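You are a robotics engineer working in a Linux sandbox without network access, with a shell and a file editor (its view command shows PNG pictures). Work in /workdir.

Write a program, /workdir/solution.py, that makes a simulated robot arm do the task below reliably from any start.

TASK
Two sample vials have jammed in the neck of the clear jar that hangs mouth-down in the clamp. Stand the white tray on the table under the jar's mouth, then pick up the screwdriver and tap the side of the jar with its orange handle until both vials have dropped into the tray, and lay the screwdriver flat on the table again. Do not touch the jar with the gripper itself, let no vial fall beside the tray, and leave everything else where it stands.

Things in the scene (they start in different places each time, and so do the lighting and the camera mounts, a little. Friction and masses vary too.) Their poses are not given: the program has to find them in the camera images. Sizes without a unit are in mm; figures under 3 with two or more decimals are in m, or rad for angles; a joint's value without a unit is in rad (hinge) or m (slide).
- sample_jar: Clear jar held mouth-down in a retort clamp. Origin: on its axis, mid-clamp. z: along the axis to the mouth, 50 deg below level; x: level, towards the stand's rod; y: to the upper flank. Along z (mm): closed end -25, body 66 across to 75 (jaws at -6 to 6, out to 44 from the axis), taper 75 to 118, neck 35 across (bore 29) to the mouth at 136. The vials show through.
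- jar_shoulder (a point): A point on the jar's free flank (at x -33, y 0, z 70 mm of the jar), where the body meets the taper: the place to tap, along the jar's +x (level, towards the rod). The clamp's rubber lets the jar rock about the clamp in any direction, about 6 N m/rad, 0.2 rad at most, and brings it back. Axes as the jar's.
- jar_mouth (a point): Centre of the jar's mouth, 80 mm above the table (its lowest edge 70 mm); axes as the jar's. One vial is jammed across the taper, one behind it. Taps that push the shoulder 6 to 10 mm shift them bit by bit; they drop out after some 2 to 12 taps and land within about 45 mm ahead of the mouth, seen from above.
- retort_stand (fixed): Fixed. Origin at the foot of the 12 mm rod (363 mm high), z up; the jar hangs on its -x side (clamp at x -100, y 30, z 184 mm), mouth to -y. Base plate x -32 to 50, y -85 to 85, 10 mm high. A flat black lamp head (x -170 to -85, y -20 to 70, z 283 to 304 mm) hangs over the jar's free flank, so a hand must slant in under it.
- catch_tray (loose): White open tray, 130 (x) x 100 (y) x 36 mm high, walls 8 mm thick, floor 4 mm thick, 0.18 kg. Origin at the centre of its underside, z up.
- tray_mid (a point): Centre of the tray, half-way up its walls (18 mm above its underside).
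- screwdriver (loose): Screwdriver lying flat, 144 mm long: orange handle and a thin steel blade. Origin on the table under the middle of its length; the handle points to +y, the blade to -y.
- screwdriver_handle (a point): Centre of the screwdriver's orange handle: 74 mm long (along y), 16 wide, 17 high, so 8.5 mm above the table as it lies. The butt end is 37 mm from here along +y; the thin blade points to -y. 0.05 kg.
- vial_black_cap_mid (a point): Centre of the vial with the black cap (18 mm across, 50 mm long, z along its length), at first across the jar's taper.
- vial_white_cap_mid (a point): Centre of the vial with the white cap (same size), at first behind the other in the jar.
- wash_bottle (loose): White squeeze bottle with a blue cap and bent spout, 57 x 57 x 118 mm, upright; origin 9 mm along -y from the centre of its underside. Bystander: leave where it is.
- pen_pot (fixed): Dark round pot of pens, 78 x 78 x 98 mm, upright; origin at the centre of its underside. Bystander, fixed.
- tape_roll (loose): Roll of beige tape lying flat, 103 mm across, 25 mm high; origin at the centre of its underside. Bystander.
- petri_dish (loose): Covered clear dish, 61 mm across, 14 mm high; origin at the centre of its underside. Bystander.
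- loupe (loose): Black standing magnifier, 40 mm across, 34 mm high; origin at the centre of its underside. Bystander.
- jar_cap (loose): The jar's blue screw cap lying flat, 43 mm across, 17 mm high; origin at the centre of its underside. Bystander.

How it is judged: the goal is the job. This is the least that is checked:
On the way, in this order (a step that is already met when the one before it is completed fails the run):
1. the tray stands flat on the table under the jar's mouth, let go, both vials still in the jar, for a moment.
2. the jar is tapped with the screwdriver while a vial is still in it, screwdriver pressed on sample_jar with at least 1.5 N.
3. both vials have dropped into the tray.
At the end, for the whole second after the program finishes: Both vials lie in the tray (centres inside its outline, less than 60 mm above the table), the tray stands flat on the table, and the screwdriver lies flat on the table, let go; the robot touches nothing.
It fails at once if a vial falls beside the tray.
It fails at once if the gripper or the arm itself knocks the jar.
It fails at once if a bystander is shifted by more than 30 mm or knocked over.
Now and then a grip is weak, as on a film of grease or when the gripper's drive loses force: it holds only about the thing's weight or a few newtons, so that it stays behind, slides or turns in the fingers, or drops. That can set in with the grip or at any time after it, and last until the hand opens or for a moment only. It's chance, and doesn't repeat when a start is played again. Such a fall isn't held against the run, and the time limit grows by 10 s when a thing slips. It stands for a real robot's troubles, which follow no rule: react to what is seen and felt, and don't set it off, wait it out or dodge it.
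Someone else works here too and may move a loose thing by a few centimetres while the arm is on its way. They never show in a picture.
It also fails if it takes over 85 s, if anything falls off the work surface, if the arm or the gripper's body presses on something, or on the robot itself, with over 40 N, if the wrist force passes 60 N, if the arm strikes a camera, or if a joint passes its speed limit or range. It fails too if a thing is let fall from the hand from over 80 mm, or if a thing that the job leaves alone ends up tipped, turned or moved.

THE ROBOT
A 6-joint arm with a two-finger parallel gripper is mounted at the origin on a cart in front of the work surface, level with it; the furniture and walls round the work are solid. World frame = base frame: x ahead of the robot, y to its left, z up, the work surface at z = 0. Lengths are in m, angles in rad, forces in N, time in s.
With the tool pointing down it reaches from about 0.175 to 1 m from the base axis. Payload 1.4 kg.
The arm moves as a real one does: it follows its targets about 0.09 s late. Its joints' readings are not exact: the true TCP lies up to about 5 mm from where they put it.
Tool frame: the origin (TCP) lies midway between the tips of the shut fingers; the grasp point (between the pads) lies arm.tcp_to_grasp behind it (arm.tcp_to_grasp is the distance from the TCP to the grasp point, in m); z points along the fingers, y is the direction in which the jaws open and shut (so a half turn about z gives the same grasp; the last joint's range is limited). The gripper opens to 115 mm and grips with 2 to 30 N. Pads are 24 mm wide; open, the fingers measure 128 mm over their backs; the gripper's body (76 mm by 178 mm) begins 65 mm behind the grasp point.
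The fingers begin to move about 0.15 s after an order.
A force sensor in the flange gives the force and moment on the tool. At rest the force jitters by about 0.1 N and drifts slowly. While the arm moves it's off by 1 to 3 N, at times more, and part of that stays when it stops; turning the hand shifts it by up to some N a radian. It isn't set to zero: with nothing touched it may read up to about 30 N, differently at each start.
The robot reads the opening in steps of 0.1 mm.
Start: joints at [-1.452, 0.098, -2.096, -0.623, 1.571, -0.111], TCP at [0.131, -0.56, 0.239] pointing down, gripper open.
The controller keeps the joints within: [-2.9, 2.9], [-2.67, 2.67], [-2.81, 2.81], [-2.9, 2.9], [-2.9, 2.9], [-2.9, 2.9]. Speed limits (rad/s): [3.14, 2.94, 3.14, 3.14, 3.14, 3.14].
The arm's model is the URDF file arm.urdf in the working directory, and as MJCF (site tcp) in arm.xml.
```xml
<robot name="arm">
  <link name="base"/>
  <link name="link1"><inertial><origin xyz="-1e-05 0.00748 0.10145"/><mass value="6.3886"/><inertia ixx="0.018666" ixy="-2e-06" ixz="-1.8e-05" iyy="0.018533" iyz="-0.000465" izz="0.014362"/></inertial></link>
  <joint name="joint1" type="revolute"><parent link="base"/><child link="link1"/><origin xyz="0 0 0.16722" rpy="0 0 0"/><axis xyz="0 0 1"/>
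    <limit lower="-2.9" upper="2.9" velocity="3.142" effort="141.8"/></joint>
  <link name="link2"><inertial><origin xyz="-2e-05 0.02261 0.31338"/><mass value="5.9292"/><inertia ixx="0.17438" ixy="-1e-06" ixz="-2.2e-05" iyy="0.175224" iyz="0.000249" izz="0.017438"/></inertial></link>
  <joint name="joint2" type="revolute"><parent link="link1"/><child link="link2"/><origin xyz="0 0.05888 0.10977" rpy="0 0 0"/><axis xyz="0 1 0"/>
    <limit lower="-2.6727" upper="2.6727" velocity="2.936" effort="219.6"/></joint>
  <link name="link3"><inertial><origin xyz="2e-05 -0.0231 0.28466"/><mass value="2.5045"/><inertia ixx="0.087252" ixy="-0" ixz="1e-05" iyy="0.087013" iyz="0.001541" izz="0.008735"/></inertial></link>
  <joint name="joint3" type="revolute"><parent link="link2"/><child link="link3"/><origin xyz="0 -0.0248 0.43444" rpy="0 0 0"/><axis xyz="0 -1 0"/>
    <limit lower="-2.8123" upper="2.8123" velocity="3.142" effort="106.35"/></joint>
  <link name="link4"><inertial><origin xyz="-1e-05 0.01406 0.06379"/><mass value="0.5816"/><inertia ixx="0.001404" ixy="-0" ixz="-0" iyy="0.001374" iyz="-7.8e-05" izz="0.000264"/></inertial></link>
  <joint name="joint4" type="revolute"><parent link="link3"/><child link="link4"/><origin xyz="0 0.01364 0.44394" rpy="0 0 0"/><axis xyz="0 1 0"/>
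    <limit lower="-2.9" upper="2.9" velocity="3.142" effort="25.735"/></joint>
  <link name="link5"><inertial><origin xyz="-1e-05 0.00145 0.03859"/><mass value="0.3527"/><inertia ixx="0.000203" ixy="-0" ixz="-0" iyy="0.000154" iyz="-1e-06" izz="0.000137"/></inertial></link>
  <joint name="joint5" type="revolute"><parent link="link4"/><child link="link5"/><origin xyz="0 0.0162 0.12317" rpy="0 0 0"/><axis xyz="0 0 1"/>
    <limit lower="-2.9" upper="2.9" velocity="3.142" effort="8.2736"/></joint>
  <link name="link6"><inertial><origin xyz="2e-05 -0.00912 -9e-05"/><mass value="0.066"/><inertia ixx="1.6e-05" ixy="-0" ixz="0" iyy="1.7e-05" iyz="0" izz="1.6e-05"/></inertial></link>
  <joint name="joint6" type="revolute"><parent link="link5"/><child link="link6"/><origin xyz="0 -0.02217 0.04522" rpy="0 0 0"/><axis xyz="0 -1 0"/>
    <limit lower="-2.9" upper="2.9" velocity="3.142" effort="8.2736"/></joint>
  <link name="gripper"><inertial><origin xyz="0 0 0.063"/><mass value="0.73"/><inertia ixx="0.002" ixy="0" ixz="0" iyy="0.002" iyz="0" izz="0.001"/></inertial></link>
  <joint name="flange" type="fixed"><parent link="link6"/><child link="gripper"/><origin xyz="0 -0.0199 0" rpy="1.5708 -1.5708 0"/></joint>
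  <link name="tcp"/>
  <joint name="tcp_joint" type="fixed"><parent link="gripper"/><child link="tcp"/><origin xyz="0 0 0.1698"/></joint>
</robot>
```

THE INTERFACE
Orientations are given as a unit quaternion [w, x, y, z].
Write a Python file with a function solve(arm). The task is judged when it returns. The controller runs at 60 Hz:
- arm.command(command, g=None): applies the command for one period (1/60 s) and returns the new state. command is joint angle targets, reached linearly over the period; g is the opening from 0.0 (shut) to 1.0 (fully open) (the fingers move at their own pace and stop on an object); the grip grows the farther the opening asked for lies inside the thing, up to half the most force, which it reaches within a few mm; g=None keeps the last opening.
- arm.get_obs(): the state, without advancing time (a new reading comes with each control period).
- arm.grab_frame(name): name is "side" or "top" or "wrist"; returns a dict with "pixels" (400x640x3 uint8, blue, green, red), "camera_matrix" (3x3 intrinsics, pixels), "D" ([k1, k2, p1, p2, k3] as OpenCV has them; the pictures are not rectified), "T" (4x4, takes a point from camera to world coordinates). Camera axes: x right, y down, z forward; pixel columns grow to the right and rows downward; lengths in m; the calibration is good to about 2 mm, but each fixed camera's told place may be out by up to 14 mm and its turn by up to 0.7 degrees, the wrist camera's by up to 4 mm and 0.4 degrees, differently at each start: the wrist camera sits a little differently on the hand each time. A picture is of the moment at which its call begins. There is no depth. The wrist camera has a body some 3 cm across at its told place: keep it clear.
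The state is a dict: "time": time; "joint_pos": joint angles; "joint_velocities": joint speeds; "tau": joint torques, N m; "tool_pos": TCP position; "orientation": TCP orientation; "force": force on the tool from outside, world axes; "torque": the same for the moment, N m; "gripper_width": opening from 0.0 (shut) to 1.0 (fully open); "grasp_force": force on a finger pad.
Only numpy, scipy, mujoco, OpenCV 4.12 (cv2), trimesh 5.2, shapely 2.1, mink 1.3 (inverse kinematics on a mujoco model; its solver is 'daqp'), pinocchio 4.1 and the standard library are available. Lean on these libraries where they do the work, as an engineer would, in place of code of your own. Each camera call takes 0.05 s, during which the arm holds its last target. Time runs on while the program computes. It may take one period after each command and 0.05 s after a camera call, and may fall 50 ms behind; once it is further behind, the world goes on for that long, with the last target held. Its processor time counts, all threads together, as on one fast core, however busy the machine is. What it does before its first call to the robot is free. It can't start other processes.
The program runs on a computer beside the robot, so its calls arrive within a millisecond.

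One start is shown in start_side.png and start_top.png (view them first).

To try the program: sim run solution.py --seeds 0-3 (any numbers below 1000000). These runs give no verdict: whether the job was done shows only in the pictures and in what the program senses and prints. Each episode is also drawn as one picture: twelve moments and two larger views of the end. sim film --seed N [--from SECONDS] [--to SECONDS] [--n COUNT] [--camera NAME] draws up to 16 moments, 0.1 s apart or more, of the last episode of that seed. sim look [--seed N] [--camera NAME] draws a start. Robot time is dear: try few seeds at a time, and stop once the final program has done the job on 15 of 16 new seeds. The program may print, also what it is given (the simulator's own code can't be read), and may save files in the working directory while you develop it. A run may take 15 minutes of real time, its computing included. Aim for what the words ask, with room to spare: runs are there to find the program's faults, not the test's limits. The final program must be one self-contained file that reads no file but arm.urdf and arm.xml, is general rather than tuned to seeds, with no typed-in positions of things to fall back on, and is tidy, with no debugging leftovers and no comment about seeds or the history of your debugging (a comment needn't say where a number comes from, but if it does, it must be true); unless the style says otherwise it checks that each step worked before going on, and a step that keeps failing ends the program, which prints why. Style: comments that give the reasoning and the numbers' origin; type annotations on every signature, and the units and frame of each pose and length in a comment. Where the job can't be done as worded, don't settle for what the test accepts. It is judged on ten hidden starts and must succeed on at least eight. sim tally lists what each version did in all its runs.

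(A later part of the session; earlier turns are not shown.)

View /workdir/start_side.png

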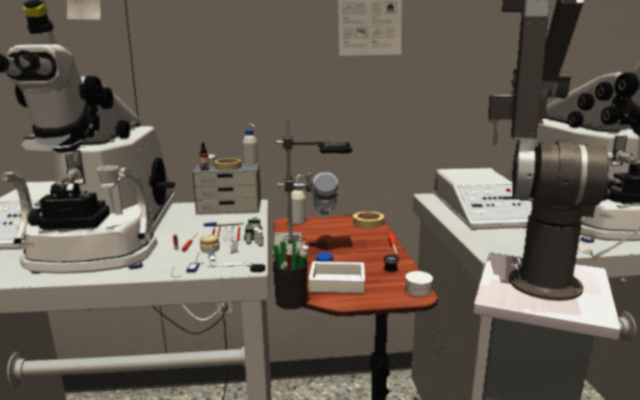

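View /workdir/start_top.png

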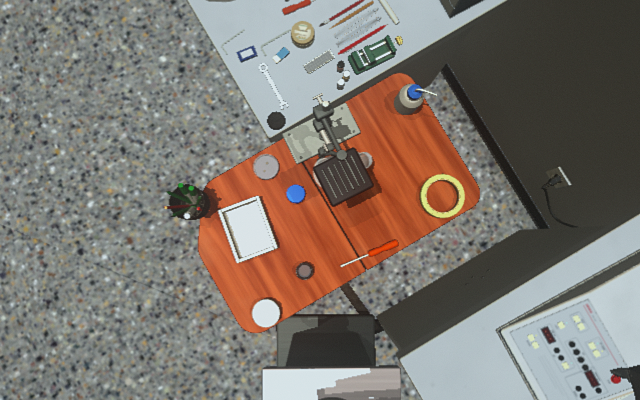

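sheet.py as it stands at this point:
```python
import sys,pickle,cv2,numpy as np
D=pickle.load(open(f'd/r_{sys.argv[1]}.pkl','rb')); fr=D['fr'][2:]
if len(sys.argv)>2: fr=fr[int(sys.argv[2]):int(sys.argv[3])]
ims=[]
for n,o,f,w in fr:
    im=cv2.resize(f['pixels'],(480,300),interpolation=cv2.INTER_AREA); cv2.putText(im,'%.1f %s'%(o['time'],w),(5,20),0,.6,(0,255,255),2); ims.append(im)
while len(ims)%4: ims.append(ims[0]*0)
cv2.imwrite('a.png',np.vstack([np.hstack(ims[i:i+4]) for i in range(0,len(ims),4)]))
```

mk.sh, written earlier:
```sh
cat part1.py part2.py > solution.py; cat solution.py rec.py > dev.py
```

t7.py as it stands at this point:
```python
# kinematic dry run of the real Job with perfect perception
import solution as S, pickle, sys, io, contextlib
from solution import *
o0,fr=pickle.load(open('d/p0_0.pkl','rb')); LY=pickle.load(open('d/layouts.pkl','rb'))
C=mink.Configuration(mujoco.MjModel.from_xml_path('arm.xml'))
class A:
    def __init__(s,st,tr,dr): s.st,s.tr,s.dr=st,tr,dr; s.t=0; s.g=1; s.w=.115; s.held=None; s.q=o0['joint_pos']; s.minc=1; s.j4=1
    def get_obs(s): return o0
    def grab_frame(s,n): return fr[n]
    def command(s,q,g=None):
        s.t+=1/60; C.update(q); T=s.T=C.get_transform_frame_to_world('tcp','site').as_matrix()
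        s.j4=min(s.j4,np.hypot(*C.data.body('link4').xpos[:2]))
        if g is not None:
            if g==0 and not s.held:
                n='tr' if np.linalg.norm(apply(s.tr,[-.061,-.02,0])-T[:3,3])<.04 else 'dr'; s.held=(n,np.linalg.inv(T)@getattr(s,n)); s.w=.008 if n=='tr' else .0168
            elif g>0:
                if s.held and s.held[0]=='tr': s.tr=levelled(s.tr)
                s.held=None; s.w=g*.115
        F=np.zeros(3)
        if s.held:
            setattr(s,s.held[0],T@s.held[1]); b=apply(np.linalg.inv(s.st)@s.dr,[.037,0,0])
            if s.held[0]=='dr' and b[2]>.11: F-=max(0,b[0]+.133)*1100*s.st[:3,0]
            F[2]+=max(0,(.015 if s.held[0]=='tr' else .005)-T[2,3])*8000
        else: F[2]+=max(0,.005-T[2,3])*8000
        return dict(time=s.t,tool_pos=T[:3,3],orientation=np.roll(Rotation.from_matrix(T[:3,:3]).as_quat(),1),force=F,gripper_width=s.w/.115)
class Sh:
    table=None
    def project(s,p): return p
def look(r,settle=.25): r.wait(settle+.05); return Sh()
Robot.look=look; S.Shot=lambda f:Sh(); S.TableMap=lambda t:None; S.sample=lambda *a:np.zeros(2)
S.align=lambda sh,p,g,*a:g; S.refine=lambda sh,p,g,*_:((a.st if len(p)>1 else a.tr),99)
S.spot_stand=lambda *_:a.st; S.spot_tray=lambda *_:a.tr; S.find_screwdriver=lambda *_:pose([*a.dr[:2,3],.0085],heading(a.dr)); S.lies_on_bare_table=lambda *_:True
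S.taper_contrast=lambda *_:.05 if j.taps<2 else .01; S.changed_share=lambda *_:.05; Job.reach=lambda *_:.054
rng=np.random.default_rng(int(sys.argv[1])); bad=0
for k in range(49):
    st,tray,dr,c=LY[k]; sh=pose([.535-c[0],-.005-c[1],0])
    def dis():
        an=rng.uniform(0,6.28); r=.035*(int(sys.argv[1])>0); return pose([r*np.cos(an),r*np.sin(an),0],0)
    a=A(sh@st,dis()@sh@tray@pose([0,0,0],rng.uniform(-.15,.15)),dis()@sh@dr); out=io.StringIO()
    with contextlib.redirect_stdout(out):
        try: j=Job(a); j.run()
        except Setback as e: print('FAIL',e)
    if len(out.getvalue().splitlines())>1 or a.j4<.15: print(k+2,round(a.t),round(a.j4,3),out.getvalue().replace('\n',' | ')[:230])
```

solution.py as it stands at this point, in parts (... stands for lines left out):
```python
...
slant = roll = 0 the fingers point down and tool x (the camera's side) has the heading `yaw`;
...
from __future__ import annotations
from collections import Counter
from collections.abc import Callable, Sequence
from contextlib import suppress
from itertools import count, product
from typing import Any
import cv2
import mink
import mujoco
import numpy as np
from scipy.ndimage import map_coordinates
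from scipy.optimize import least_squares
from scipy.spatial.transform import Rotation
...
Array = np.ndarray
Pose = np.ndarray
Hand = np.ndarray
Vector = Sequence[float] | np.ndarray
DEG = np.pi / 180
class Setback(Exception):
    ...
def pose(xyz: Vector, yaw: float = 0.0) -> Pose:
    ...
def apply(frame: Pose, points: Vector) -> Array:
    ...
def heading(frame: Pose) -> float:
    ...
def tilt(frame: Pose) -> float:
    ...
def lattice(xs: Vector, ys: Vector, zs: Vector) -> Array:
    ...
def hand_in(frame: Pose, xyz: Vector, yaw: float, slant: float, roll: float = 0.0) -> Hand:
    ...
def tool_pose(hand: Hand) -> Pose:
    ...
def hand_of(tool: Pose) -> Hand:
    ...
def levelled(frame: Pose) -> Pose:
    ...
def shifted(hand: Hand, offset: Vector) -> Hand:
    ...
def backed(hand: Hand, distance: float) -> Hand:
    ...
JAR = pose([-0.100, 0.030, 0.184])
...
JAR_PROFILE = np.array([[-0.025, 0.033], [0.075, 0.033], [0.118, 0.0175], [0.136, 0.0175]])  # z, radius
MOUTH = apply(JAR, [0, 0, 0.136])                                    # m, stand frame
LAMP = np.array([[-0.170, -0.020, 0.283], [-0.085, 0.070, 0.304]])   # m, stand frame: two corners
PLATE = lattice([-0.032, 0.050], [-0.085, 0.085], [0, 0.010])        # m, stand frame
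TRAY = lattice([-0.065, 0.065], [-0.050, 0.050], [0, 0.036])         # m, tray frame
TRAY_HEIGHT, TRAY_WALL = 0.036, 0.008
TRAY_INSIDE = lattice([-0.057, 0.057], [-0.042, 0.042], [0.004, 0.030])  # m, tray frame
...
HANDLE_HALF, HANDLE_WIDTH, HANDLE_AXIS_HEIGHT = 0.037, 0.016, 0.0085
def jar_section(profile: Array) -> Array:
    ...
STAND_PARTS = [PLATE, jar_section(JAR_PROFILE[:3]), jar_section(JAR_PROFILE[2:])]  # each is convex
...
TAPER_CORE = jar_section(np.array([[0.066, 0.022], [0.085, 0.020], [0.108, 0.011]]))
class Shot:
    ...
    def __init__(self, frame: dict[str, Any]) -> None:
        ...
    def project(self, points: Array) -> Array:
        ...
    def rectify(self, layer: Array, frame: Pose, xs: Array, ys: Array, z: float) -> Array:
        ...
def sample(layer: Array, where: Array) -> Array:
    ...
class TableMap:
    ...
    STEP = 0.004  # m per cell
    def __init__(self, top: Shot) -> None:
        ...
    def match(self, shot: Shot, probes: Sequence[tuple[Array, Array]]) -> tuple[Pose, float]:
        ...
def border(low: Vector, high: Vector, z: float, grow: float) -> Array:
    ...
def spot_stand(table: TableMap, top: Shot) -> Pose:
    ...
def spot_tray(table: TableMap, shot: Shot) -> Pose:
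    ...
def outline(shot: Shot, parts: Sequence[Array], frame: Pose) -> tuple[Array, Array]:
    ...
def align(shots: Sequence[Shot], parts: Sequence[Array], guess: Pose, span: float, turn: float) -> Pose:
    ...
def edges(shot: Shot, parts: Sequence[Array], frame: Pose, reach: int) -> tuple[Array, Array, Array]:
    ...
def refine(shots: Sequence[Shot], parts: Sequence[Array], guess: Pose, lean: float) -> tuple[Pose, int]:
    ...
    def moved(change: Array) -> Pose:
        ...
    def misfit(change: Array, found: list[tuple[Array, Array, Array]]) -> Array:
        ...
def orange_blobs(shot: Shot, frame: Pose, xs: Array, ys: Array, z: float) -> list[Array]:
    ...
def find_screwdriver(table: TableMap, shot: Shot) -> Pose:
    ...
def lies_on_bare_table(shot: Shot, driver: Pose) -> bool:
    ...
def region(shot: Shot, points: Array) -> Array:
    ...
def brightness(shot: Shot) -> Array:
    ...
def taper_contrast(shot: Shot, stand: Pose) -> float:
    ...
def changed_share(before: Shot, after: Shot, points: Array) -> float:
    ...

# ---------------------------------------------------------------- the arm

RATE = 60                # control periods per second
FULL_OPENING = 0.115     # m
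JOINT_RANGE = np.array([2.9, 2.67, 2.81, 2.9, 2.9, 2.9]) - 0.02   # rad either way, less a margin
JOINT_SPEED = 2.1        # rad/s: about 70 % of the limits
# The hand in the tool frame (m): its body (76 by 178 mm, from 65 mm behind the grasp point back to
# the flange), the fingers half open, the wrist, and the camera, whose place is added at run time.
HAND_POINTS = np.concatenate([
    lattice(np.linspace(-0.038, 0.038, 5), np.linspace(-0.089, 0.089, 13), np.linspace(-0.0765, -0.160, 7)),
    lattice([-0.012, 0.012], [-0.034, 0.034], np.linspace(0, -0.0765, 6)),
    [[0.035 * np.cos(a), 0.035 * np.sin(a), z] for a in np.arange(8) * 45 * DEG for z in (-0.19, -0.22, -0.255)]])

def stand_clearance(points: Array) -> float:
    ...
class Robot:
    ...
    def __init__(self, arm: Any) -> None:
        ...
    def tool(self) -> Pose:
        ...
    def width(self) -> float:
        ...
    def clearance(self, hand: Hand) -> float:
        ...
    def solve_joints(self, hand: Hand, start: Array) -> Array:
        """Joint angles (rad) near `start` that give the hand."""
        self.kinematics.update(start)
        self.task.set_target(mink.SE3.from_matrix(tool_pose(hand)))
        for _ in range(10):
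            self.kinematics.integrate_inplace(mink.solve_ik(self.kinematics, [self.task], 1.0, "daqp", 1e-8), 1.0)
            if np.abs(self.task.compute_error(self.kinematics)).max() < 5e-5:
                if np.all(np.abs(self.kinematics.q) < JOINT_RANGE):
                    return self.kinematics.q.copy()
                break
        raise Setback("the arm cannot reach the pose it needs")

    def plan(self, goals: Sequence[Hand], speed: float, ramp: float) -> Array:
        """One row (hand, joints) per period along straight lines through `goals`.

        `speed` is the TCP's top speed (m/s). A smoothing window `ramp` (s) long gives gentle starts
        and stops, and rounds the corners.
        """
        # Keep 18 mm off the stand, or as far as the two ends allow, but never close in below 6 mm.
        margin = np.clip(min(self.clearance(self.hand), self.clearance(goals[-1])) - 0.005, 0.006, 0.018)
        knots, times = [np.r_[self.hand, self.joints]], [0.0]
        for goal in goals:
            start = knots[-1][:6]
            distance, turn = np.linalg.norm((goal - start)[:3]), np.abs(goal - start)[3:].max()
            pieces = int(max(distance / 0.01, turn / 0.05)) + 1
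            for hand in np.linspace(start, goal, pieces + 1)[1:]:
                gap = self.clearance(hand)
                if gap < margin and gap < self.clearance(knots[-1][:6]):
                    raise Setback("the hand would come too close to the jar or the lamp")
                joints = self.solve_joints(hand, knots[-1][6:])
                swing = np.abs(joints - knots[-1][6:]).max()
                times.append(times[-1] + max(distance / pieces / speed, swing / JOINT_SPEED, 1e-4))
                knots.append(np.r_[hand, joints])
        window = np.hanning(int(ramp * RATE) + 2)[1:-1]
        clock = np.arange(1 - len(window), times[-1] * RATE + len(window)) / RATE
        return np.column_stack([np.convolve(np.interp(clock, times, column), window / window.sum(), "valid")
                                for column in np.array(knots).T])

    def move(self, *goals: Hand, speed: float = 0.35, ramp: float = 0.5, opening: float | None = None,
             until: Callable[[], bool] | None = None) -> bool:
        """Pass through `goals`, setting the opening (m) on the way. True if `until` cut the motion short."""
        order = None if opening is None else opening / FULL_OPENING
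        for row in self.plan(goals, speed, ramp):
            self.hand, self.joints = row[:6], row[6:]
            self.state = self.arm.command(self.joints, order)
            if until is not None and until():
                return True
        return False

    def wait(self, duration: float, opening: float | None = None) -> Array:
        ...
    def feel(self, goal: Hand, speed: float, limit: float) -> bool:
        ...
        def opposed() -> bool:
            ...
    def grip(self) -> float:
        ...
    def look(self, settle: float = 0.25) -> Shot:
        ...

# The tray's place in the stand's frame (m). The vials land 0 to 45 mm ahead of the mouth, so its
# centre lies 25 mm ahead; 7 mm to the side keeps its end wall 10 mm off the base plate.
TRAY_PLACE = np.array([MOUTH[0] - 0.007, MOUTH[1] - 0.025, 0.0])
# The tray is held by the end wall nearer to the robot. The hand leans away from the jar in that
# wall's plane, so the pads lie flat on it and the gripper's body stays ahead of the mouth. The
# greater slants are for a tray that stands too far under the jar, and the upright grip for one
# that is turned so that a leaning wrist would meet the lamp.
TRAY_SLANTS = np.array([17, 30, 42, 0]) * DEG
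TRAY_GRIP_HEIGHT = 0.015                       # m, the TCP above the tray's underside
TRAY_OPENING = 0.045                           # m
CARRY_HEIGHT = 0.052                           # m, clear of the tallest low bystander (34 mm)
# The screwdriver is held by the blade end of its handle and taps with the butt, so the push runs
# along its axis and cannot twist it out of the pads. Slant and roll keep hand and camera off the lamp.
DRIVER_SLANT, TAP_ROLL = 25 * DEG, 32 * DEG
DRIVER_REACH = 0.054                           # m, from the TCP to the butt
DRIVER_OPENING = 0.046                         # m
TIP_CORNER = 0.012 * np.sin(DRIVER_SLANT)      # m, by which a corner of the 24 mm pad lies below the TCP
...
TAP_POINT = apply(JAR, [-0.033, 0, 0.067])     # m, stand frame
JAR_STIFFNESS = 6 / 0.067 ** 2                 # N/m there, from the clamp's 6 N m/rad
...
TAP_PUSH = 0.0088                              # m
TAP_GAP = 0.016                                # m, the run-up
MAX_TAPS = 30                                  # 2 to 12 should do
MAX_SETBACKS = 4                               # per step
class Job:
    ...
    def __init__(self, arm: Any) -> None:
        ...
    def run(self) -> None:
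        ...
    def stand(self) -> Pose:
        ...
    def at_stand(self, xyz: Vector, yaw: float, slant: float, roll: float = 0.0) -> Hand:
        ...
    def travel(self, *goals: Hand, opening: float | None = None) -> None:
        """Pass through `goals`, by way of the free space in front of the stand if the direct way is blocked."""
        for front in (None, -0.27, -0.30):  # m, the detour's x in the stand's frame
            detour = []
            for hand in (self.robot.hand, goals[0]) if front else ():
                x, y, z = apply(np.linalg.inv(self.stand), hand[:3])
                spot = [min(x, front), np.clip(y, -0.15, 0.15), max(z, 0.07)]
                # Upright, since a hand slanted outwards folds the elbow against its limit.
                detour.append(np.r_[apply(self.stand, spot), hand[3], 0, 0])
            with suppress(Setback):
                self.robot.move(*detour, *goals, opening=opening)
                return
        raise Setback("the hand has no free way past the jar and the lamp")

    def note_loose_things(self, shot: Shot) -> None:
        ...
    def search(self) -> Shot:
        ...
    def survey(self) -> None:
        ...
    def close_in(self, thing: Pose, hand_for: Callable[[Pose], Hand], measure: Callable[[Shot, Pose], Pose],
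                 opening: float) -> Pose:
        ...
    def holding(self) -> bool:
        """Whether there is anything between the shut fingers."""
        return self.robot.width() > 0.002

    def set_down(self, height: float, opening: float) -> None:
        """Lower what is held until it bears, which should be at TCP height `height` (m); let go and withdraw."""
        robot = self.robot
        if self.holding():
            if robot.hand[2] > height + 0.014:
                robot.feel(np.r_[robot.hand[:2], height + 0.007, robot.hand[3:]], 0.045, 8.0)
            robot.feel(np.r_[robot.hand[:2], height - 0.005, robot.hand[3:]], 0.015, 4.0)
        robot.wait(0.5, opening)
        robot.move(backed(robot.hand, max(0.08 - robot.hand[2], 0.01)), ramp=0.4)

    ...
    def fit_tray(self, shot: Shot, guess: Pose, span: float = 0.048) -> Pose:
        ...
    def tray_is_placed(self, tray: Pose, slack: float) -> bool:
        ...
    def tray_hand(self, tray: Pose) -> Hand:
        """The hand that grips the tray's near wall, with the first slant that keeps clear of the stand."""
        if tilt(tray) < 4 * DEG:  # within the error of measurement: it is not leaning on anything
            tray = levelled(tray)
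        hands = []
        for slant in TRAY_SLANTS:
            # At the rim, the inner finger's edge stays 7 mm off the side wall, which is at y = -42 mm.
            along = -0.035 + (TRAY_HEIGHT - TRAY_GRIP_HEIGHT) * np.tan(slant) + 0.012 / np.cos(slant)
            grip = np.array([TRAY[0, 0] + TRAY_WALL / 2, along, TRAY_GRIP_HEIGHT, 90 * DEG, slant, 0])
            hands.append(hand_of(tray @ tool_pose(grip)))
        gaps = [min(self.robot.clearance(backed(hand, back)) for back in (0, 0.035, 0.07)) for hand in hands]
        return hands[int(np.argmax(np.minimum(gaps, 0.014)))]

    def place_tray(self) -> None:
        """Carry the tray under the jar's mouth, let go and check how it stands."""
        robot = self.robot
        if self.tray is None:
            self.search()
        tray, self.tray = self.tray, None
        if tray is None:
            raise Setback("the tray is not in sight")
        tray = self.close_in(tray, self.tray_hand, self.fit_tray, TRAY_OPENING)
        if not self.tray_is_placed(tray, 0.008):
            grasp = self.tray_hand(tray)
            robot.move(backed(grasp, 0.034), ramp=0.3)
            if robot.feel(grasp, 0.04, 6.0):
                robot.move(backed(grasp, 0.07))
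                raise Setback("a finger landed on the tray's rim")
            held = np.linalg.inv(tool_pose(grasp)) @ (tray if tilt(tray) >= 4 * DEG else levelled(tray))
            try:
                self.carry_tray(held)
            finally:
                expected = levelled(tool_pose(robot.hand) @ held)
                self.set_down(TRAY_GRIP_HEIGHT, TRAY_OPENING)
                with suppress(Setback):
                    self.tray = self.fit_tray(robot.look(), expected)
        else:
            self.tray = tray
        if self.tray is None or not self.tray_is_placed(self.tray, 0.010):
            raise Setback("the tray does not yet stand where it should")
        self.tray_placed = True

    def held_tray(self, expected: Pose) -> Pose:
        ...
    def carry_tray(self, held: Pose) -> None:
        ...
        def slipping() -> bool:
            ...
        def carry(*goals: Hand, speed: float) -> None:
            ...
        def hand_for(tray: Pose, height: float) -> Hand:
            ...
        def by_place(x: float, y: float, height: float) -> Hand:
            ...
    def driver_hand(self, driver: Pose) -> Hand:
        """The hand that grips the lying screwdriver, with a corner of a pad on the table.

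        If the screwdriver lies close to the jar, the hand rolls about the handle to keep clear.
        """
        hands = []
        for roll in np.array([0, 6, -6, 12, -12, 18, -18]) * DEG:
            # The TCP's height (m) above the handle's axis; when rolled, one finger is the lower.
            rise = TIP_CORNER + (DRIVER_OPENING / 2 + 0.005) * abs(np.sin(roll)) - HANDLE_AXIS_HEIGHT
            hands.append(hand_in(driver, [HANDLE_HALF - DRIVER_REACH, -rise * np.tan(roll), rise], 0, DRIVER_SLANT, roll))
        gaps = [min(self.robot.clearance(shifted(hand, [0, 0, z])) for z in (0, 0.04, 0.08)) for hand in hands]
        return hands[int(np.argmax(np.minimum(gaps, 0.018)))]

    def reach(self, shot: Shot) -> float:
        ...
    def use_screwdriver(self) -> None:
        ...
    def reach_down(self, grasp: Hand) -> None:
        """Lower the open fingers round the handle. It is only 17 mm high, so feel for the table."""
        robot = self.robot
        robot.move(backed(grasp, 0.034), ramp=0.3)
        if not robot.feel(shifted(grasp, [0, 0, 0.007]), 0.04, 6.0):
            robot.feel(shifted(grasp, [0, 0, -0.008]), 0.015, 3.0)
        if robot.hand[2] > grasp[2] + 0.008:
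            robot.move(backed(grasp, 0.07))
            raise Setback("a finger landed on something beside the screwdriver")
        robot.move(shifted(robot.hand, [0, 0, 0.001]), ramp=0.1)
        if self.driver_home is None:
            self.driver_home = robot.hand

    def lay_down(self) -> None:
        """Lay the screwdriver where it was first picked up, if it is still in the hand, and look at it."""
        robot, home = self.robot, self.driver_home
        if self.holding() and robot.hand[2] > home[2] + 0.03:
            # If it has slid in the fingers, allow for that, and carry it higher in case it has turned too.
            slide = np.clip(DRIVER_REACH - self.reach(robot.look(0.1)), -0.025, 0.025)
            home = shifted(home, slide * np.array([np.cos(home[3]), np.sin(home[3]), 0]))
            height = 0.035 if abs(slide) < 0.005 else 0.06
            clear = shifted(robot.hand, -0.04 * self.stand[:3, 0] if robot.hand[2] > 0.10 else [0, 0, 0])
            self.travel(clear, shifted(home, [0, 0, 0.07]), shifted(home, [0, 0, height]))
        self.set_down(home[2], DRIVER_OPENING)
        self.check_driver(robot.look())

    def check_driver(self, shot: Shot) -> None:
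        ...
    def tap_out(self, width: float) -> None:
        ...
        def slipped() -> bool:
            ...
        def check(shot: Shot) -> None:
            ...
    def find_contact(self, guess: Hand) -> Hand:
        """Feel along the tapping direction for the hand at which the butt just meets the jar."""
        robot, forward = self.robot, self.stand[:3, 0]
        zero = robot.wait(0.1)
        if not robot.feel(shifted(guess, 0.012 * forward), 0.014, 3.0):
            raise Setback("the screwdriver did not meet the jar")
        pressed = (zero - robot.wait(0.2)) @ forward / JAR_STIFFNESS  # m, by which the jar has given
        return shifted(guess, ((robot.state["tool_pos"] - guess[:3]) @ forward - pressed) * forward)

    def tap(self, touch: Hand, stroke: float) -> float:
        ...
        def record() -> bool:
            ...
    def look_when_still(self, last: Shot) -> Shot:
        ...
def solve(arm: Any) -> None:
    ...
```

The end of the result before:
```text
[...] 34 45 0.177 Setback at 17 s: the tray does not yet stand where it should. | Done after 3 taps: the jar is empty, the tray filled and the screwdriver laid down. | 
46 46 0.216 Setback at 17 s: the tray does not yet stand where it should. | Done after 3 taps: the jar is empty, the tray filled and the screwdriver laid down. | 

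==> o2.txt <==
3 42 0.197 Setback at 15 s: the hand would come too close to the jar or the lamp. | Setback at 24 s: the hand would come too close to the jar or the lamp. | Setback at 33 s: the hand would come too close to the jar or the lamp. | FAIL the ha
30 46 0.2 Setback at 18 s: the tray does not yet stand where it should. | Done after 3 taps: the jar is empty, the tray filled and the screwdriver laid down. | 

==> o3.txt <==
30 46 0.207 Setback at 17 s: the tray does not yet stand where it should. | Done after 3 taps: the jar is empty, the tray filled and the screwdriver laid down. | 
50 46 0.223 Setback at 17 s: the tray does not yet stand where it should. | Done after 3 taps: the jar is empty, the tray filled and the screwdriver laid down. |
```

```bash
cd /workdir; python - <<'E'
s=open('part2.py').read()
s=s.replace('''    def plan(self, goals: Sequence[Hand], speed: float, ramp: float) -> Array:''','''    def plan(self, goals: Sequence[Hand], speed: float, ramp: float, berth: float) -> Array:''')
s=s.replace('''        and stops, and rounds the corners.
''','''        and stops, and rounds the corners. `berth` (m) is the distance to be kept from the stand.
''')
s=s.replace('''        # Keep 18 mm off the stand, or as far as the two ends allow, but never close in below 6 mm.
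        margin = np.clip(min(self.clearance(self.hand), self.clearance(goals[-1])) - 0.005, 0.006, 0.018)''','''        # The two ends may allow less than `berth`, but the hand never closes in below 6 mm.
        margin = np.clip(min(self.clearance(self.hand), self.clearance(goals[-1])) - 0.005, 0.006, berth)''')
s=s.replace('''ramp: float = 0.5, opening: float | None = None,
             until:''','''ramp: float = 0.5, berth: float = 0.008,
             opening: float | None = None, until:''').replace("self.plan(goals, speed, ramp)","self.plan(goals, speed, ramp, berth)")
s=s.replace('''        for front in (None, -0.27, -0.30):  # m, the detour's x in the stand's frame''','''        # A wide berth (m) is tried first; `front` is the detour's x (m) in the stand's frame.
        for berth, front in product((0.018, 0.008), (None, -0.27, -0.30)):''').replace("*detour, *goals, opening=opening","*detour, *goals, berth=berth, opening=opening")
open('part2.py','w').write(s)
E
sh mk.sh; for i in 2 4 5 6; do python t7.py $i > o$i.txt 2>&1 & done; wait; cat o2.txt o[456].txt | grep -v '^[^|]*not yet[^|]*| Done'
```

```text
13 7 0.21 Setback at 4 s: the hand has no free way past the jar and the lamp. | Setback at 5 s: the hand has no free way past the jar and the lamp. | Setback at 6 s: the hand has no free way past the jar and the lamp. | FAIL the hand has no
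```

```bash
cd /workdir; grep -l FAIL o?.txt; f=$(grep -l FAIL o[2456].txt | head -1); n=${f:1:1}; sed -e "s/except Setback as e: print('FAIL',e)/except Setback as e:\n            h=j.tray_hand(a.tr); print('FAIL',a.tr[:2,3],heading(a.tr),h,j.robot.clearance(h),a.st[:2,3],file=sys.stderr)/" t7.py > t8.py; python t8.py $n >/dev/null
```

```text
o4.txt
FAIL [0.39451336 0.16380801] -0.24418290811195642 [3.31447112e-01 1.62999798e-01 1.50000000e-02 1.32661342e+00
 2.96705973e-01 2.22044605e-16] 0.1564717261527055 [0.709 0.053]
```

```bash
cd /workdir; python - <<'E'
s=open('part2.py').read()
s=s.replace("for _ in range(10):\n            self.kinematics","for _ in range(20):\n            self.kinematics")
s=s.replace('''    def plan(self,''','''    def choose(self, options: Sequence[Sequence[Hand]], enough: float) -> Hand:
        """Of grips, each followed by the hands on the way to it, the first with `enough` (m) room, else the roomiest."""
        rooms = []
        for hands in options:
            try:
                joints = self.joints
                for hand in hands:
                    joints = self.solve_joints(hand, joints)
                rooms.append(min(self.clearance(hand) for hand in hands))
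            except Setback:
                rooms.append(-1.0)
            if rooms[-1] >= enough:
                break
        return options[int(np.argmax(rooms))][0]

    def plan(self,''')
s=s.replace('''        gaps = [min(self.robot.clearance(backed(hand, back)) for back in (0, 0.035, 0.07)) for hand in hands]
        return hands[int(np.argmax(np.minimum(gaps, 0.014)))]''','''        return self.robot.choose([[backed(hand, back) for back in (0, 0.035, 0.07)] for hand in hands], 0.014)''')
s=s.replace('''        gaps = [min(self.robot.clearance(shifted(hand, [0, 0, z])) for z in (0, 0.04, 0.08)) for hand in hands]
        return hands[int(np.argmax(np.minimum(gaps, 0.018)))]''','''        return self.robot.choose([[shifted(hand, [0, 0, z]) for z in (0, 0.04, 0.08)] for hand in hands], 0.018)''')
s=s.replace("that is turned so that a leaning wrist would meet the lamp.","that stands where a leaning wrist would meet the lamp or fold the elbow too far.")
open('part2.py','w').write(s)
E
sh mk.sh; for i in 0 4 7 8; do python t7.py $i > o$i.txt 2>&1 & done; wait; wc -l o[0478].txt; cat o[0478].txt | grep -v '^[^|]*not yet[^|]*| Done';  sim run dev.py --seeds 12,28,34,44
```

```text
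   1 o0.txt
   3 o4.txt
   4 o7.txt
   4 o8.txt
  12 total
seed 12: ran (49.04 s, 0.16 s of it while the program computed)
  peaks (forces smoothed over 0.04 s; joint_speed as a share of its limit): {'wrist_N': 25.47, 'joint_speed': 0.66}
  printed:
    tag 4839
    Done after 12 taps: the jar is empty, the tray filled and the screwdriver laid down.
    survey@0.0 place_tray@4.0 carry_tray@8.1 set_down@14.5 use_screwdriver@16.9 tap_out@23.8 lay_down@42.6 set_down@44.4
seed 28: ran (46.33 s, 0.13 s of it while the program computed)
  peaks (forces smoothed over 0.04 s; joint_speed as a share of its limit): {'wrist_N': 22.57, 'joint_speed': 0.66}
  printed:
    tag 2044
    Done after 10 taps: the jar is empty, the tray filled and the screwdriver laid down.
    survey@0.0 place_tray@4.2 carry_tray@8.1 set_down@14.4 use_screwdriver@16.8 tap_out@23.7 lay_down@40.0 set_down@41.8
seed 34: stopped at 10.72 s: the force at the wrist passed 60 N (10.72 s, 0.21 s of it while the program computed)
  peaks (forces smoothed over 0.04 s; joint_speed as a share of its limit): {'wrist_N': 61.68, 'joint_speed': 0.6}
  printed:
    tag 4508
    survey@0.0 place_tray@4.1 carry_tray@8.8 set_down@10.0
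seed 44: ran (52.8 s, 0.35 s of it while the program computed)
  peaks (forces smoothed over 0.04 s; joint_speed as a share of its limit): {'wrist_N': 17.38, 'joint_speed': 0.67}
  printed:
    tag 54
    Done after 12 taps: the jar is empty, the tray filled and the screwdriver laid down.
    survey@0.0 place_tray@4.3 carry_tray@9.5 set_down@16.9 use_screwdriver@19.2 tap_out@26.4 lay_down@46.0 set_down@48.1
seed 12 drawn, picture: /workdir/pics/film_20_12.png
seed 28 drawn, picture: /workdir/pics/film_20_28.png
seed 34 drawn, picture: /workdir/pics/film_20_34.png
seed 44 drawn, picture: /workdir/pics/film_20_44.png
4 run
```

```bash
cd /workdir; cat > lg.py <<'E'
import pickle,numpy as np,sys
np.set_printoptions(precision=2,suppress=True,linewidth=150)
D=pickle.load(open(f'd/r_{sys.argv[1]}.pkl','rb'));S=D['stand'];a,b,k=map(float,sys.argv[2:5])
for i,o in enumerate(D['log']):
    t=o['time']
    if a<t<b and i%k==0: print(round(t,2),(o['tool_pos']-S[:3,3])@S[:3,:3]*1000,o['force']@S[:3,:3],o['torque']@S[:3,:3],round(o['gripper_width']*115,1),round(o['grasp_force'],1))
E
python lg.py 4508 8.2 11 2; python sheet.py 4508
```

View /workdir/a.png

View /workdir/pics/film_20_34.png

```text
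8.22 [-211.82  143.23   38.29] [-5.42  5.63  6.45] [ 0.06  0.18 -0.13] 45.0 0.0
8.26 [-211.97  143.27   36.68] [-5.11  6.11  6.06] [ 0.06  0.17 -0.14] 45.0 0.0
8.29 [-212.04  143.29   35.2 ] [-4.69  5.97  6.47] [ 0.06  0.17 -0.15] 45.0 0.0
8.32 [-212.05  143.29   33.82] [-4.78  6.5   6.26] [ 0.06  0.16 -0.15] 45.0 0.0
8.36 [-212.02  143.28   32.52] [-4.75  5.97  6.09] [ 0.06  0.16 -0.13] 45.0 0.0
8.39 [-211.96  143.27   31.26] [-5.07  6.52  6.88] [ 0.06  0.17 -0.15] 45.0 0.0
8.43 [-211.89  143.25   30.02] [-5.31  6.52  6.8 ] [ 0.06  0.18 -0.14] 45.0 0.0
8.46 [-211.82  143.23   28.78] [-4.81  6.56  7.13] [ 0.05  0.16 -0.15] 45.0 0.0
8.49 [-211.77  143.21   27.53] [-5.19  6.01  6.44] [ 0.05  0.16 -0.14] 45.0 0.0
8.53 [-211.73  143.2    26.25] [-4.67  6.6   6.92] [ 0.06  0.16 -0.14] 45.0 0.0
8.56 [-211.71  143.2    24.96] [-4.98  6.12  6.3 ] [ 0.05  0.15 -0.14] 45.0 0.0
8.59 [-211.7   143.21   23.65] [-5.14  6.19  6.57] [ 0.06  0.16 -0.14] 45.0 0.0
8.62 [-211.7   143.24   22.33] [-5.34  6.2   6.4 ] [ 0.06  0.17 -0.14] 45.0 0.0
8.66 [-211.7   143.26   20.99] [-4.94  5.75  6.11] [ 0.05  0.16 -0.13] 45.0 0.0
8.69 [-211.7   143.29   19.66] [-5.3   6.19  6.32] [ 0.06  0.16 -0.14] 45.0 0.0
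8.72 [-211.73  143.31   18.33] [-4.93  7.04  6.2 ] [ 0.05  0.17 -0.15] 45.0 0.0
8.76 [-211.8   143.34   17.06] [-4.99  6.88  6.83] [ 0.06  0.18 -0.14] 45.0 0.0
8.79 [-211.93  143.38   15.9 ] [-4.7   6.77  6.29] [ 0.06  0.17 -0.16] 45.0 0.0
8.82 [-212.1   143.43   14.98] [-4.63  6.13  6.73] [ 0.05  0.17 -0.13] 45.0 0.0
8.86 [-212.25  143.47   14.36] [-5.28  6.07  6.1 ] [ 0.06  0.18 -0.14] 45.0 0.0
8.89 [-212.32  143.49   14.1 ] [-5.63  6.16  6.23] [ 0.06  0.18 -0.14] 45.0 0.0
8.93 [-212.25  143.48   14.13] [-5.36  5.95  6.52] [ 0.06  0.17 -0.14] 45.0 0.0
8.96 [-212.18  143.47   14.21] [-5.25  6.14  6.53] [ 0.07  0.18 -0.13] 45.0 0.0
8.99 [-212.1   143.46   14.32] [-5.36  5.98  6.56] [ 0.05  0.16 -0.14] 45.0 0.0
9.03 [-212.03  143.45   14.45] [-5.24  6.08  6.45] [ 0.06  0.16 -0.13] 43.1 0.0
9.06 [-211.94  143.43   14.59] [-5.05  6.19  6.61] [ 0.05  0.17 -0.14] 39.6 0.0
9.09 [-211.87  143.41   14.72] [-5.13  6.36  6.21] [ 0.05  0.16 -0.15] 35.1 0.0
9.12 [-211.81  143.39   14.83] [-5.6   6.39  6.29] [ 0.06  0.17 -0.14] 30.3 0.0
9.16 [-211.76  143.38   14.92] [-5.36  6.64  6.4 ] [ 0.05  0.17 -0.14] 25.3 0.0
9.19 [-211.72  143.37   14.98] [-5.26  6.44  6.42] [ 0.06  0.16 -0.14] 20.0 0.0
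9.22 [-211.7   143.37   15.02] [-5.23  6.49  6.82] [ 0.05  0.17 -0.15] 14.8 0.0
9.26 [-211.69  143.37   15.04] [-5.23  6.71  6.63] [ 0.05  0.17 -0.15] 9.5 0.0
9.29 [-211.62  143.35   15.1 ] [-5.37  5.82  7.05] [ 0.05  0.09 -0.19] 8.0 15.0
9.32 [-211.6   143.34   15.12] [-5.36  6.04  6.75] [ 0.03  0.14 -0.18] 8.0 15.0
9.36 [-211.6   143.34   15.12] [-5.46  5.86  6.68] [ 0.03  0.11 -0.18] 8.0 15.0
9.39 [-211.6   143.34   15.12] [-5.34  5.72  6.7 ] [ 0.03  0.13 -0.18] 8.0 15.0
9.43 [-211.6   143.34   15.12] [-5.51  5.99  6.62] [ 0.04  0.12 -0.18] 8.0 15.0
9.46 [-211.6   143.34   15.12] [-5.27  5.88  6.97] [ 0.03  0.08 -0.2 ] 8.0 15.0
9.49 [-211.6   143.34   15.12] [-5.25  5.86  6.83] [ 0.01  0.09 -0.19] 8.0 12.0
9.53 [-211.6   143.34   15.12] [-5.39  5.65  6.8 ] [ 0.02  0.11 -0.18] 8.0 11.4
9.56 [-211.6   143.34   15.12] [-5.35  5.78  6.82] [ 0.02  0.09 -0.2 ] 8.0 11.3
9.59 [-211.58  143.33   15.17] [-5.35  5.57  6.73] [ 0.02  0.12 -0.19] 8.0 11.2
9.62 [-211.52  143.31   15.32] [-5.06  5.91  6.32] [ 0.03  0.12 -0.18] 8.0 11.2
9.66 [-211.53  143.32   15.56] [-4.29  6.    5.78] [ 0.05  0.05 -0.18] 8.0 11.2
9.69 [-211.68  143.37   15.94] [-4.62  6.06  5.06] [ 0.07  0.13 -0.17] 8.0 11.2
9.72 [-211.82  143.41   16.73] [-4.13  6.22  4.68] [ 0.07  0.1  -0.16] 8.0 11.2
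9.76 [-211.97  143.44   18.06] [-4.15  5.98  4.4 ] [ 0.07  0.1  -0.16] 8.0 11.2
9.84 [-211.98  143.44   24.34] [-5.33  6.2   5.18] [ 0.03  0.27 -0.12] 7.9 11.2
9.88 [-211.38  143.26   27.39] [-5.38  6.47  5.22] [ 0.03  0.23 -0.12] 7.9 11.2
9.91 [-211.06  143.17   30.16] [-4.81  6.27  5.01] [ 0.06  0.16 -0.13] 7.9 11.2
9.94 [-211.28  143.23   32.9 ] [-4.89  6.68  4.54] [ 0.08  0.09 -0.16] 7.9 11.2
9.97 [-211.7   143.35   36.14] [-3.98  6.67  4.9 ] [ 0.09  0.09 -0.16] 7.6 11.2
10.01 [-211.88  143.41   40.2 ] [-4.79  6.66  5.92] [ 0.06  0.14 -0.14] 4.6 0.0
10.04 [-211.74  143.37   44.94] [-5.93  5.75  5.72] [ 0.05  0.17 -0.13] 2.3 0.0
10.07 [-211.04  143.19   49.9 ] [-4.32  6.48  6.37] [ 0.06  0.17 -0.14] 1.1 0.0
10.11 [-209.83  142.89   54.19] [-4.42  6.47  7.18] [ 0.06  0.17 -0.15] 0.5 0.0
10.14 [-208.72  142.6    56.98] [-4.93  6.71  6.97] [ 0.05  0.13 -0.14] 0.5 0.0
10.18 [-208.39  142.52   57.89] [-4.89  6.23  6.75] [ 0.05  0.15 -0.14] 0.5 0.0
10.21 [-208.8   142.63   57.34] [-4.65  6.14  5.89] [ 0.05  0.15 -0.14] 0.5 0.0
10.24 [-209.5   142.83   56.12] [-4.51  6.54  7.09] [ 0.05  0.16 -0.13] 0.5 0.0
10.28 [-210.27  143.04   54.68] [-4.44  6.3   6.14] [ 0.06  0.16 -0.14] 0.5 0.0
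10.31 [-210.93  143.22   53.3 ] [-5.17  6.06  6.72] [ 0.06  0.17 -0.13] 0.5 0.0
10.34 [-211.56  143.4    51.97] [-5.38  5.97  6.22] [ 0.06  0.17 -0.13] 0.5 0.0
10.38 [-211.88  143.49   50.85] [-5.16  6.64  6.68] [ 0.06  0.18 -0.14] 0.5 0.0
10.41 [-211.92  143.5    49.85] [-4.95  6.44  6.62] [ 0.06  0.18 -0.14] 0.5 0.0
10.44 [-211.87  143.48   48.76] [-4.46  6.67  6.17] [ 0.05  0.15 -0.13] 0.5 0.0
10.47 [-211.89  143.49   47.44] [-5.21  6.14  6.28] [ 0.05  0.16 -0.13] 0.5 0.0
10.51 [-212.02  143.53   45.92] [-4.76  6.74  6.74] [ 0.05  0.17 -0.15] 0.5 0.0
10.54 [-212.23  143.58   44.25] [-5.12  6.29  6.2 ] [ 0.06  0.17 -0.14] 0.5 0.0
10.57 [-212.47  143.65   42.54] [-4.98  6.22  6.73] [ 0.06  0.17 -0.14] 0.5 0.0
10.61 [-212.71  143.71   40.85] [-4.78  6.07  7.12] [ 0.05  0.18 -0.14] 0.5 0.0
10.64 [-212.87  143.76   39.22] [-4.92  6.52  7.13] [ 0.05  0.18 -0.14] 0.5 0.0
10.68 [-212.88  143.75   37.74] [-10.6    7.66  20.47] [ 0.24  1.13 -0.14] 0.5 8.1
10.71 [-212.56  143.57   37.21] [-56.66  18.68  92.92] [ 2.49  9.99 -0.13] 0.5 43.3
```

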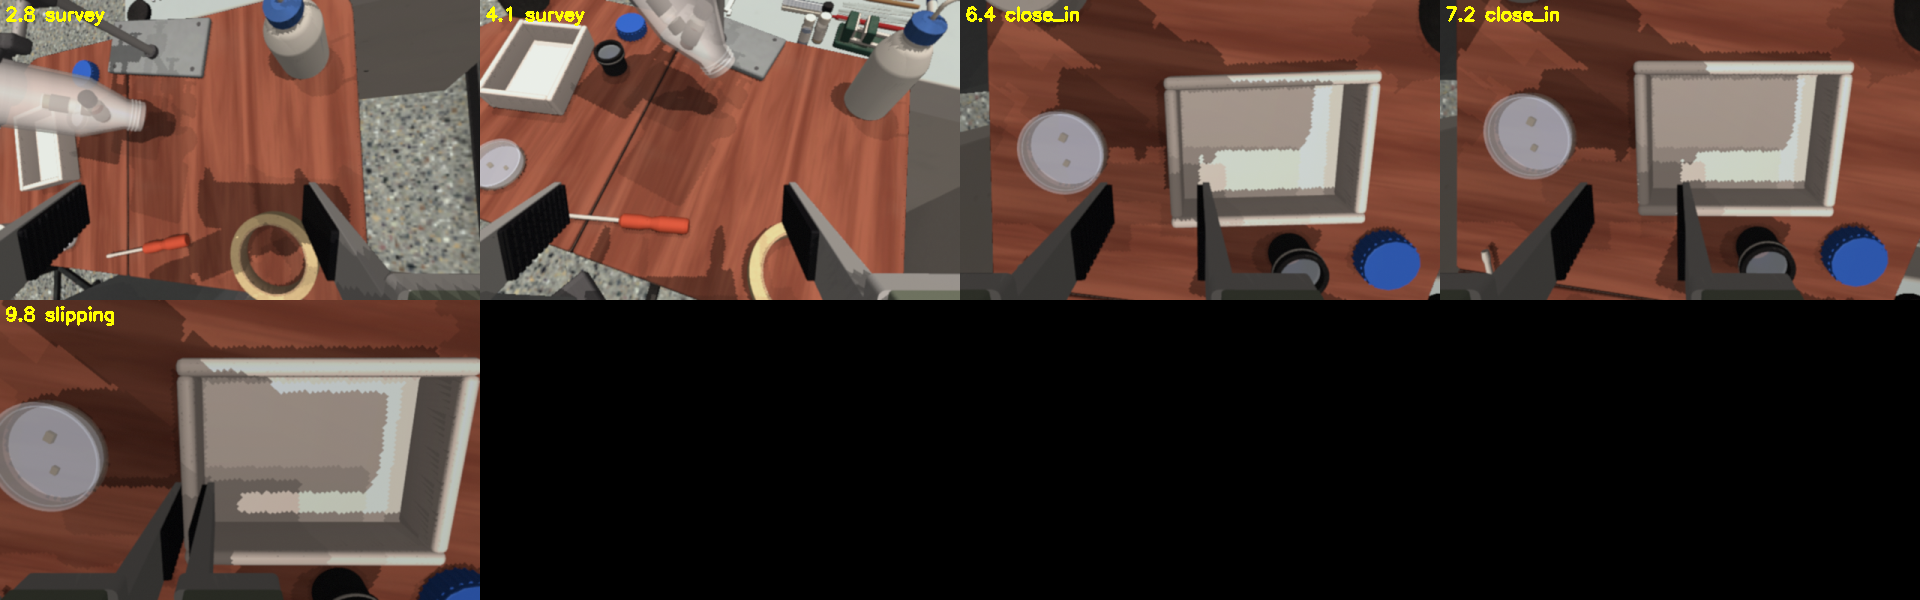

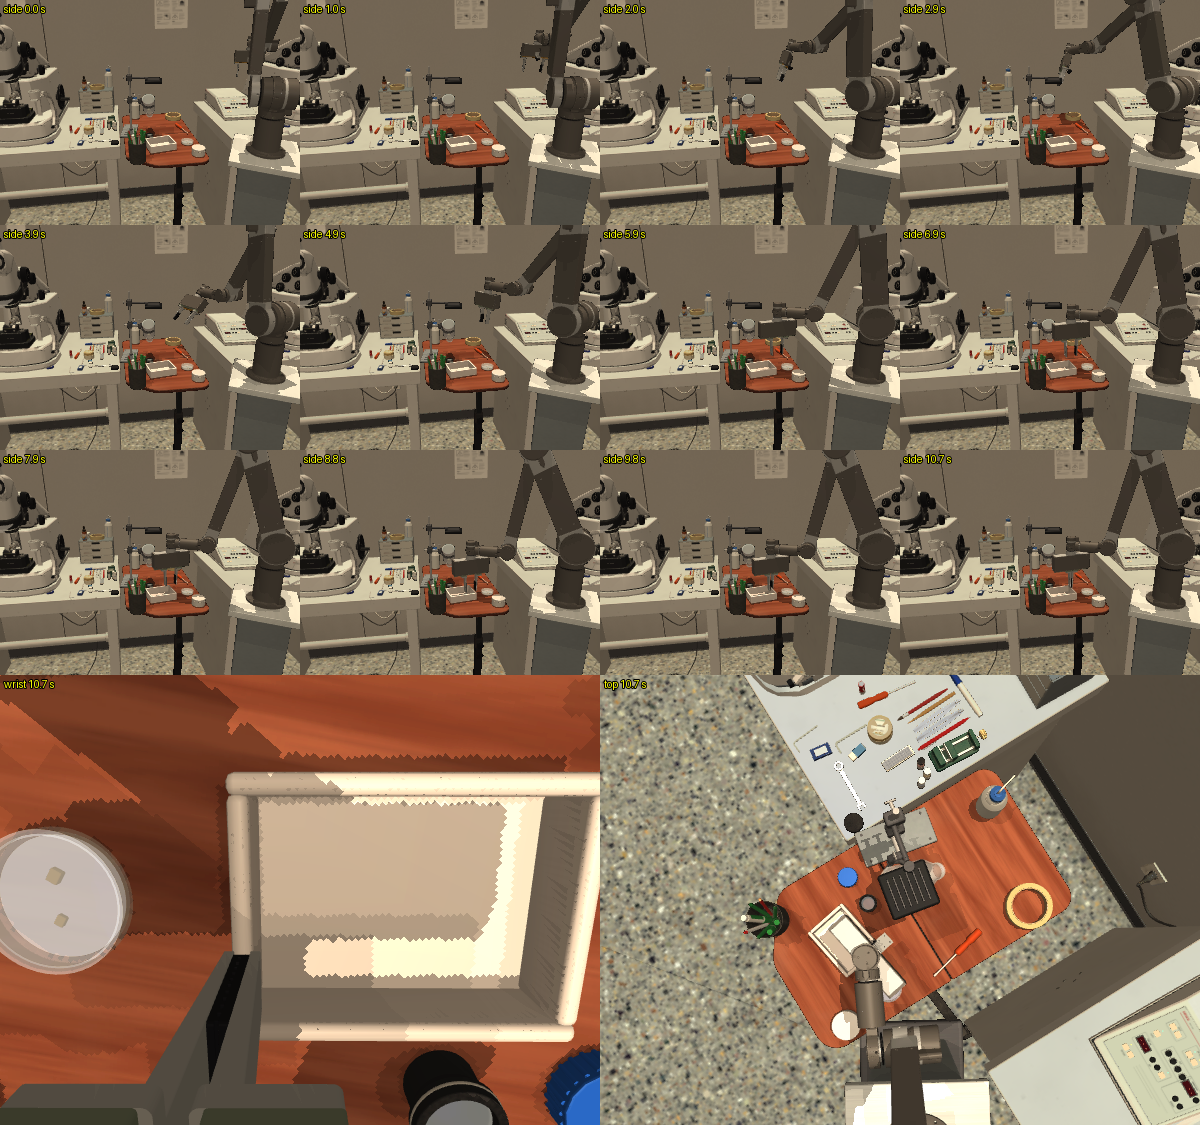

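```bash
cd /workdir; python - <<'E'
s=open('part2.py').read()
a=s.index("    def feel(");b=s.index("    def grip(")
s=s[:a]+'''    def feel(self, goal: Hand, limit: float, speed: float = PROBE_SPEED) -> bool:
        """Move to `goal` at `speed` (m/s). True if a force of `limit` (N), or losing hold, stopped it short."""
        direction = (goal - self.hand)[:3] / np.linalg.norm((goal - self.hand)[:3])
        zero = self.wait(0.15)  # the sensor's offset changes with every motion, so take it afresh
        width, recent = self.width(), [0.0]

        def opposed() -> bool:
            recent.append((zero - self.state["force"]) @ direction)
            return np.mean(recent[-2:]) > limit or self.width() < width - 0.003

        if not self.move(goal, speed=speed, ramp=0.2, until=opposed):
            return False
        # The arm lags its target by 0.09 s and noticing takes two periods: take that much back.
        self.move(shifted(self.hand, -0.12 * speed * direction), ramp=0.04)
        return True

'''+s[b:]
s=s.replace("# The hand in the tool frame (m)","PROBE_SPEED = 0.016      # m/s; a rigid contact gave some 2 N per mm/s in trials, and 60 N is the limit\n# The hand in the tool frame (m)")
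s=s.replace('''        """Whether there is anything between the shut fingers."""
''','''        """Whether there is anything between the fingers, once they have had time to shut."""
        self.robot.wait(0.15)
''')
s=s.replace('''            if robot.hand[2] > height + 0.014:
                robot.feel(np.r_[robot.hand[:2], height + 0.007, robot.hand[3:]], 0.045, 8.0)
            robot.feel(np.r_[robot.hand[:2], height - 0.005, robot.hand[3:]], 0.015, 4.0)
''','''            # Higher up, only the held thing can touch, and the pads' friction limits that force.
            high = robot.hand[2] > height + 0.018
            if not (high and robot.feel(np.r_[robot.hand[:2], height + 0.010, robot.hand[3:]], 7.0, 0.03)):
                robot.feel(np.r_[robot.hand[:2], height - 0.005, robot.hand[3:]], 4.0)
''')
s=s.replace('''            robot.move(backed(grasp, 0.034), ramp=0.3)
            if robot.feel(grasp, 0.04, 6.0):''','''            robot.move(shifted(backed(grasp, 0.030), [0, 0, 0.002]), ramp=0.4)  # the fingertips just above the rim
            if robot.feel(grasp, 5.0):''')
s=s.replace('''        robot.move(backed(grasp, 0.034), ramp=0.3)
        if not robot.feel(shifted(grasp, [0, 0, 0.007]), 0.04, 6.0):
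            robot.feel(shifted(grasp, [0, 0, -0.008]), 0.015, 3.0)
''','''        robot.move(shifted(grasp, [0, 0, 0.024]), ramp=0.4)
        robot.feel(shifted(grasp, [0, 0, -0.008]), 3.5)
''')
s=s.replace("0.012 * forward), 0.014, 3.0)","0.012 * forward), 3.0)")
s=s.replace("height = 0.035 if abs(slide) < 0.005 else 0.06","height = 0.016 if abs(slide) < 0.003 else 0.05")
open('part2.py','w').write(s)
E
sh mk.sh; python t7.py 1 | grep -v '^[^|]*not yet[^|]*| Done';  sim run dev.py --seeds 34,100-102
```

```text
seed 34: ran (64.13 s, 0.3 s of it while the program computed)
  peaks (forces smoothed over 0.04 s; joint_speed as a share of its limit): {'wrist_N': 18.97, 'joint_speed': 0.66}
  printed:
    tag 4508
    Setback at 19 s: the tray does not yet stand where it should.
    Setback at 28 s: the tray slipped in the fingers.
    Done after 7 taps: the jar is empty, the tray filled and the screwdriver laid down.
    survey@0.0 place_tray@4.1 carry_tray@10.1 set_down@16.4 place_tray@18.9 carry_tray@23.5 set_down@25.1 place_tray@28.2 carry_tray@32.7 set_down@35.2 use_screwdriver@37.8 tap_out@44.5 lay_down@58.0 set_down@59.8
seed 100: ran (47.0 s, 0.2 s of it while the program computed)
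  peaks (forces smoothed over 0.04 s; joint_speed as a share of its limit): {'wrist_N': 20.79, 'joint_speed': 0.66}
  printed:
    tag 4856
    Done after 10 taps: the jar is empty, the tray filled and the screwdriver laid down.
    survey@0.0 place_tray@4.0 carry_tray@9.3 set_down@15.7 use_screwdriver@18.2 tap_out@25.1 lay_down@41.0 set_down@42.7
seed 101: ran (42.15 s, 0.23 s of it while the program computed)
  peaks (forces smoothed over 0.04 s; joint_speed as a share of its limit): {'wrist_N': 20.6, 'joint_speed': 0.66}
  printed:
    tag 7911
    Done after 5 taps: the jar is empty, the tray filled and the screwdriver laid down.
    survey@0.0 place_tray@4.0 carry_tray@9.3 set_down@15.7 use_screwdriver@18.2 tap_out@25.0 lay_down@36.1 set_down@37.8
seed 102: ran (48.98 s, 0.21 s of it while the program computed)
  peaks (forces smoothed over 0.04 s; joint_speed as a share of its limit): {'wrist_N': 26.29, 'joint_speed': 0.66}; upsets: ['catch_tray was moved 26 mm at 5.3 s']
  printed:
    tag 5856
    Done after 11 taps: the jar is empty, the tray filled and the screwdriver laid down.
    survey@0.0 place_tray@4.1 carry_tray@10.1 set_down@16.5 use_screwdriver@19.1 tap_out@25.8 lay_down@42.9 set_down@44.7
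seed 34 drawn, picture: /workdir/pics/film_24_34.png
seed 100 drawn, picture: /workdir/pics/film_24_100.png
seed 101 drawn, picture: /workdir/pics/film_24_101.png
seed 102 drawn, picture: /workdir/pics/film_24_102.png
4 run
```

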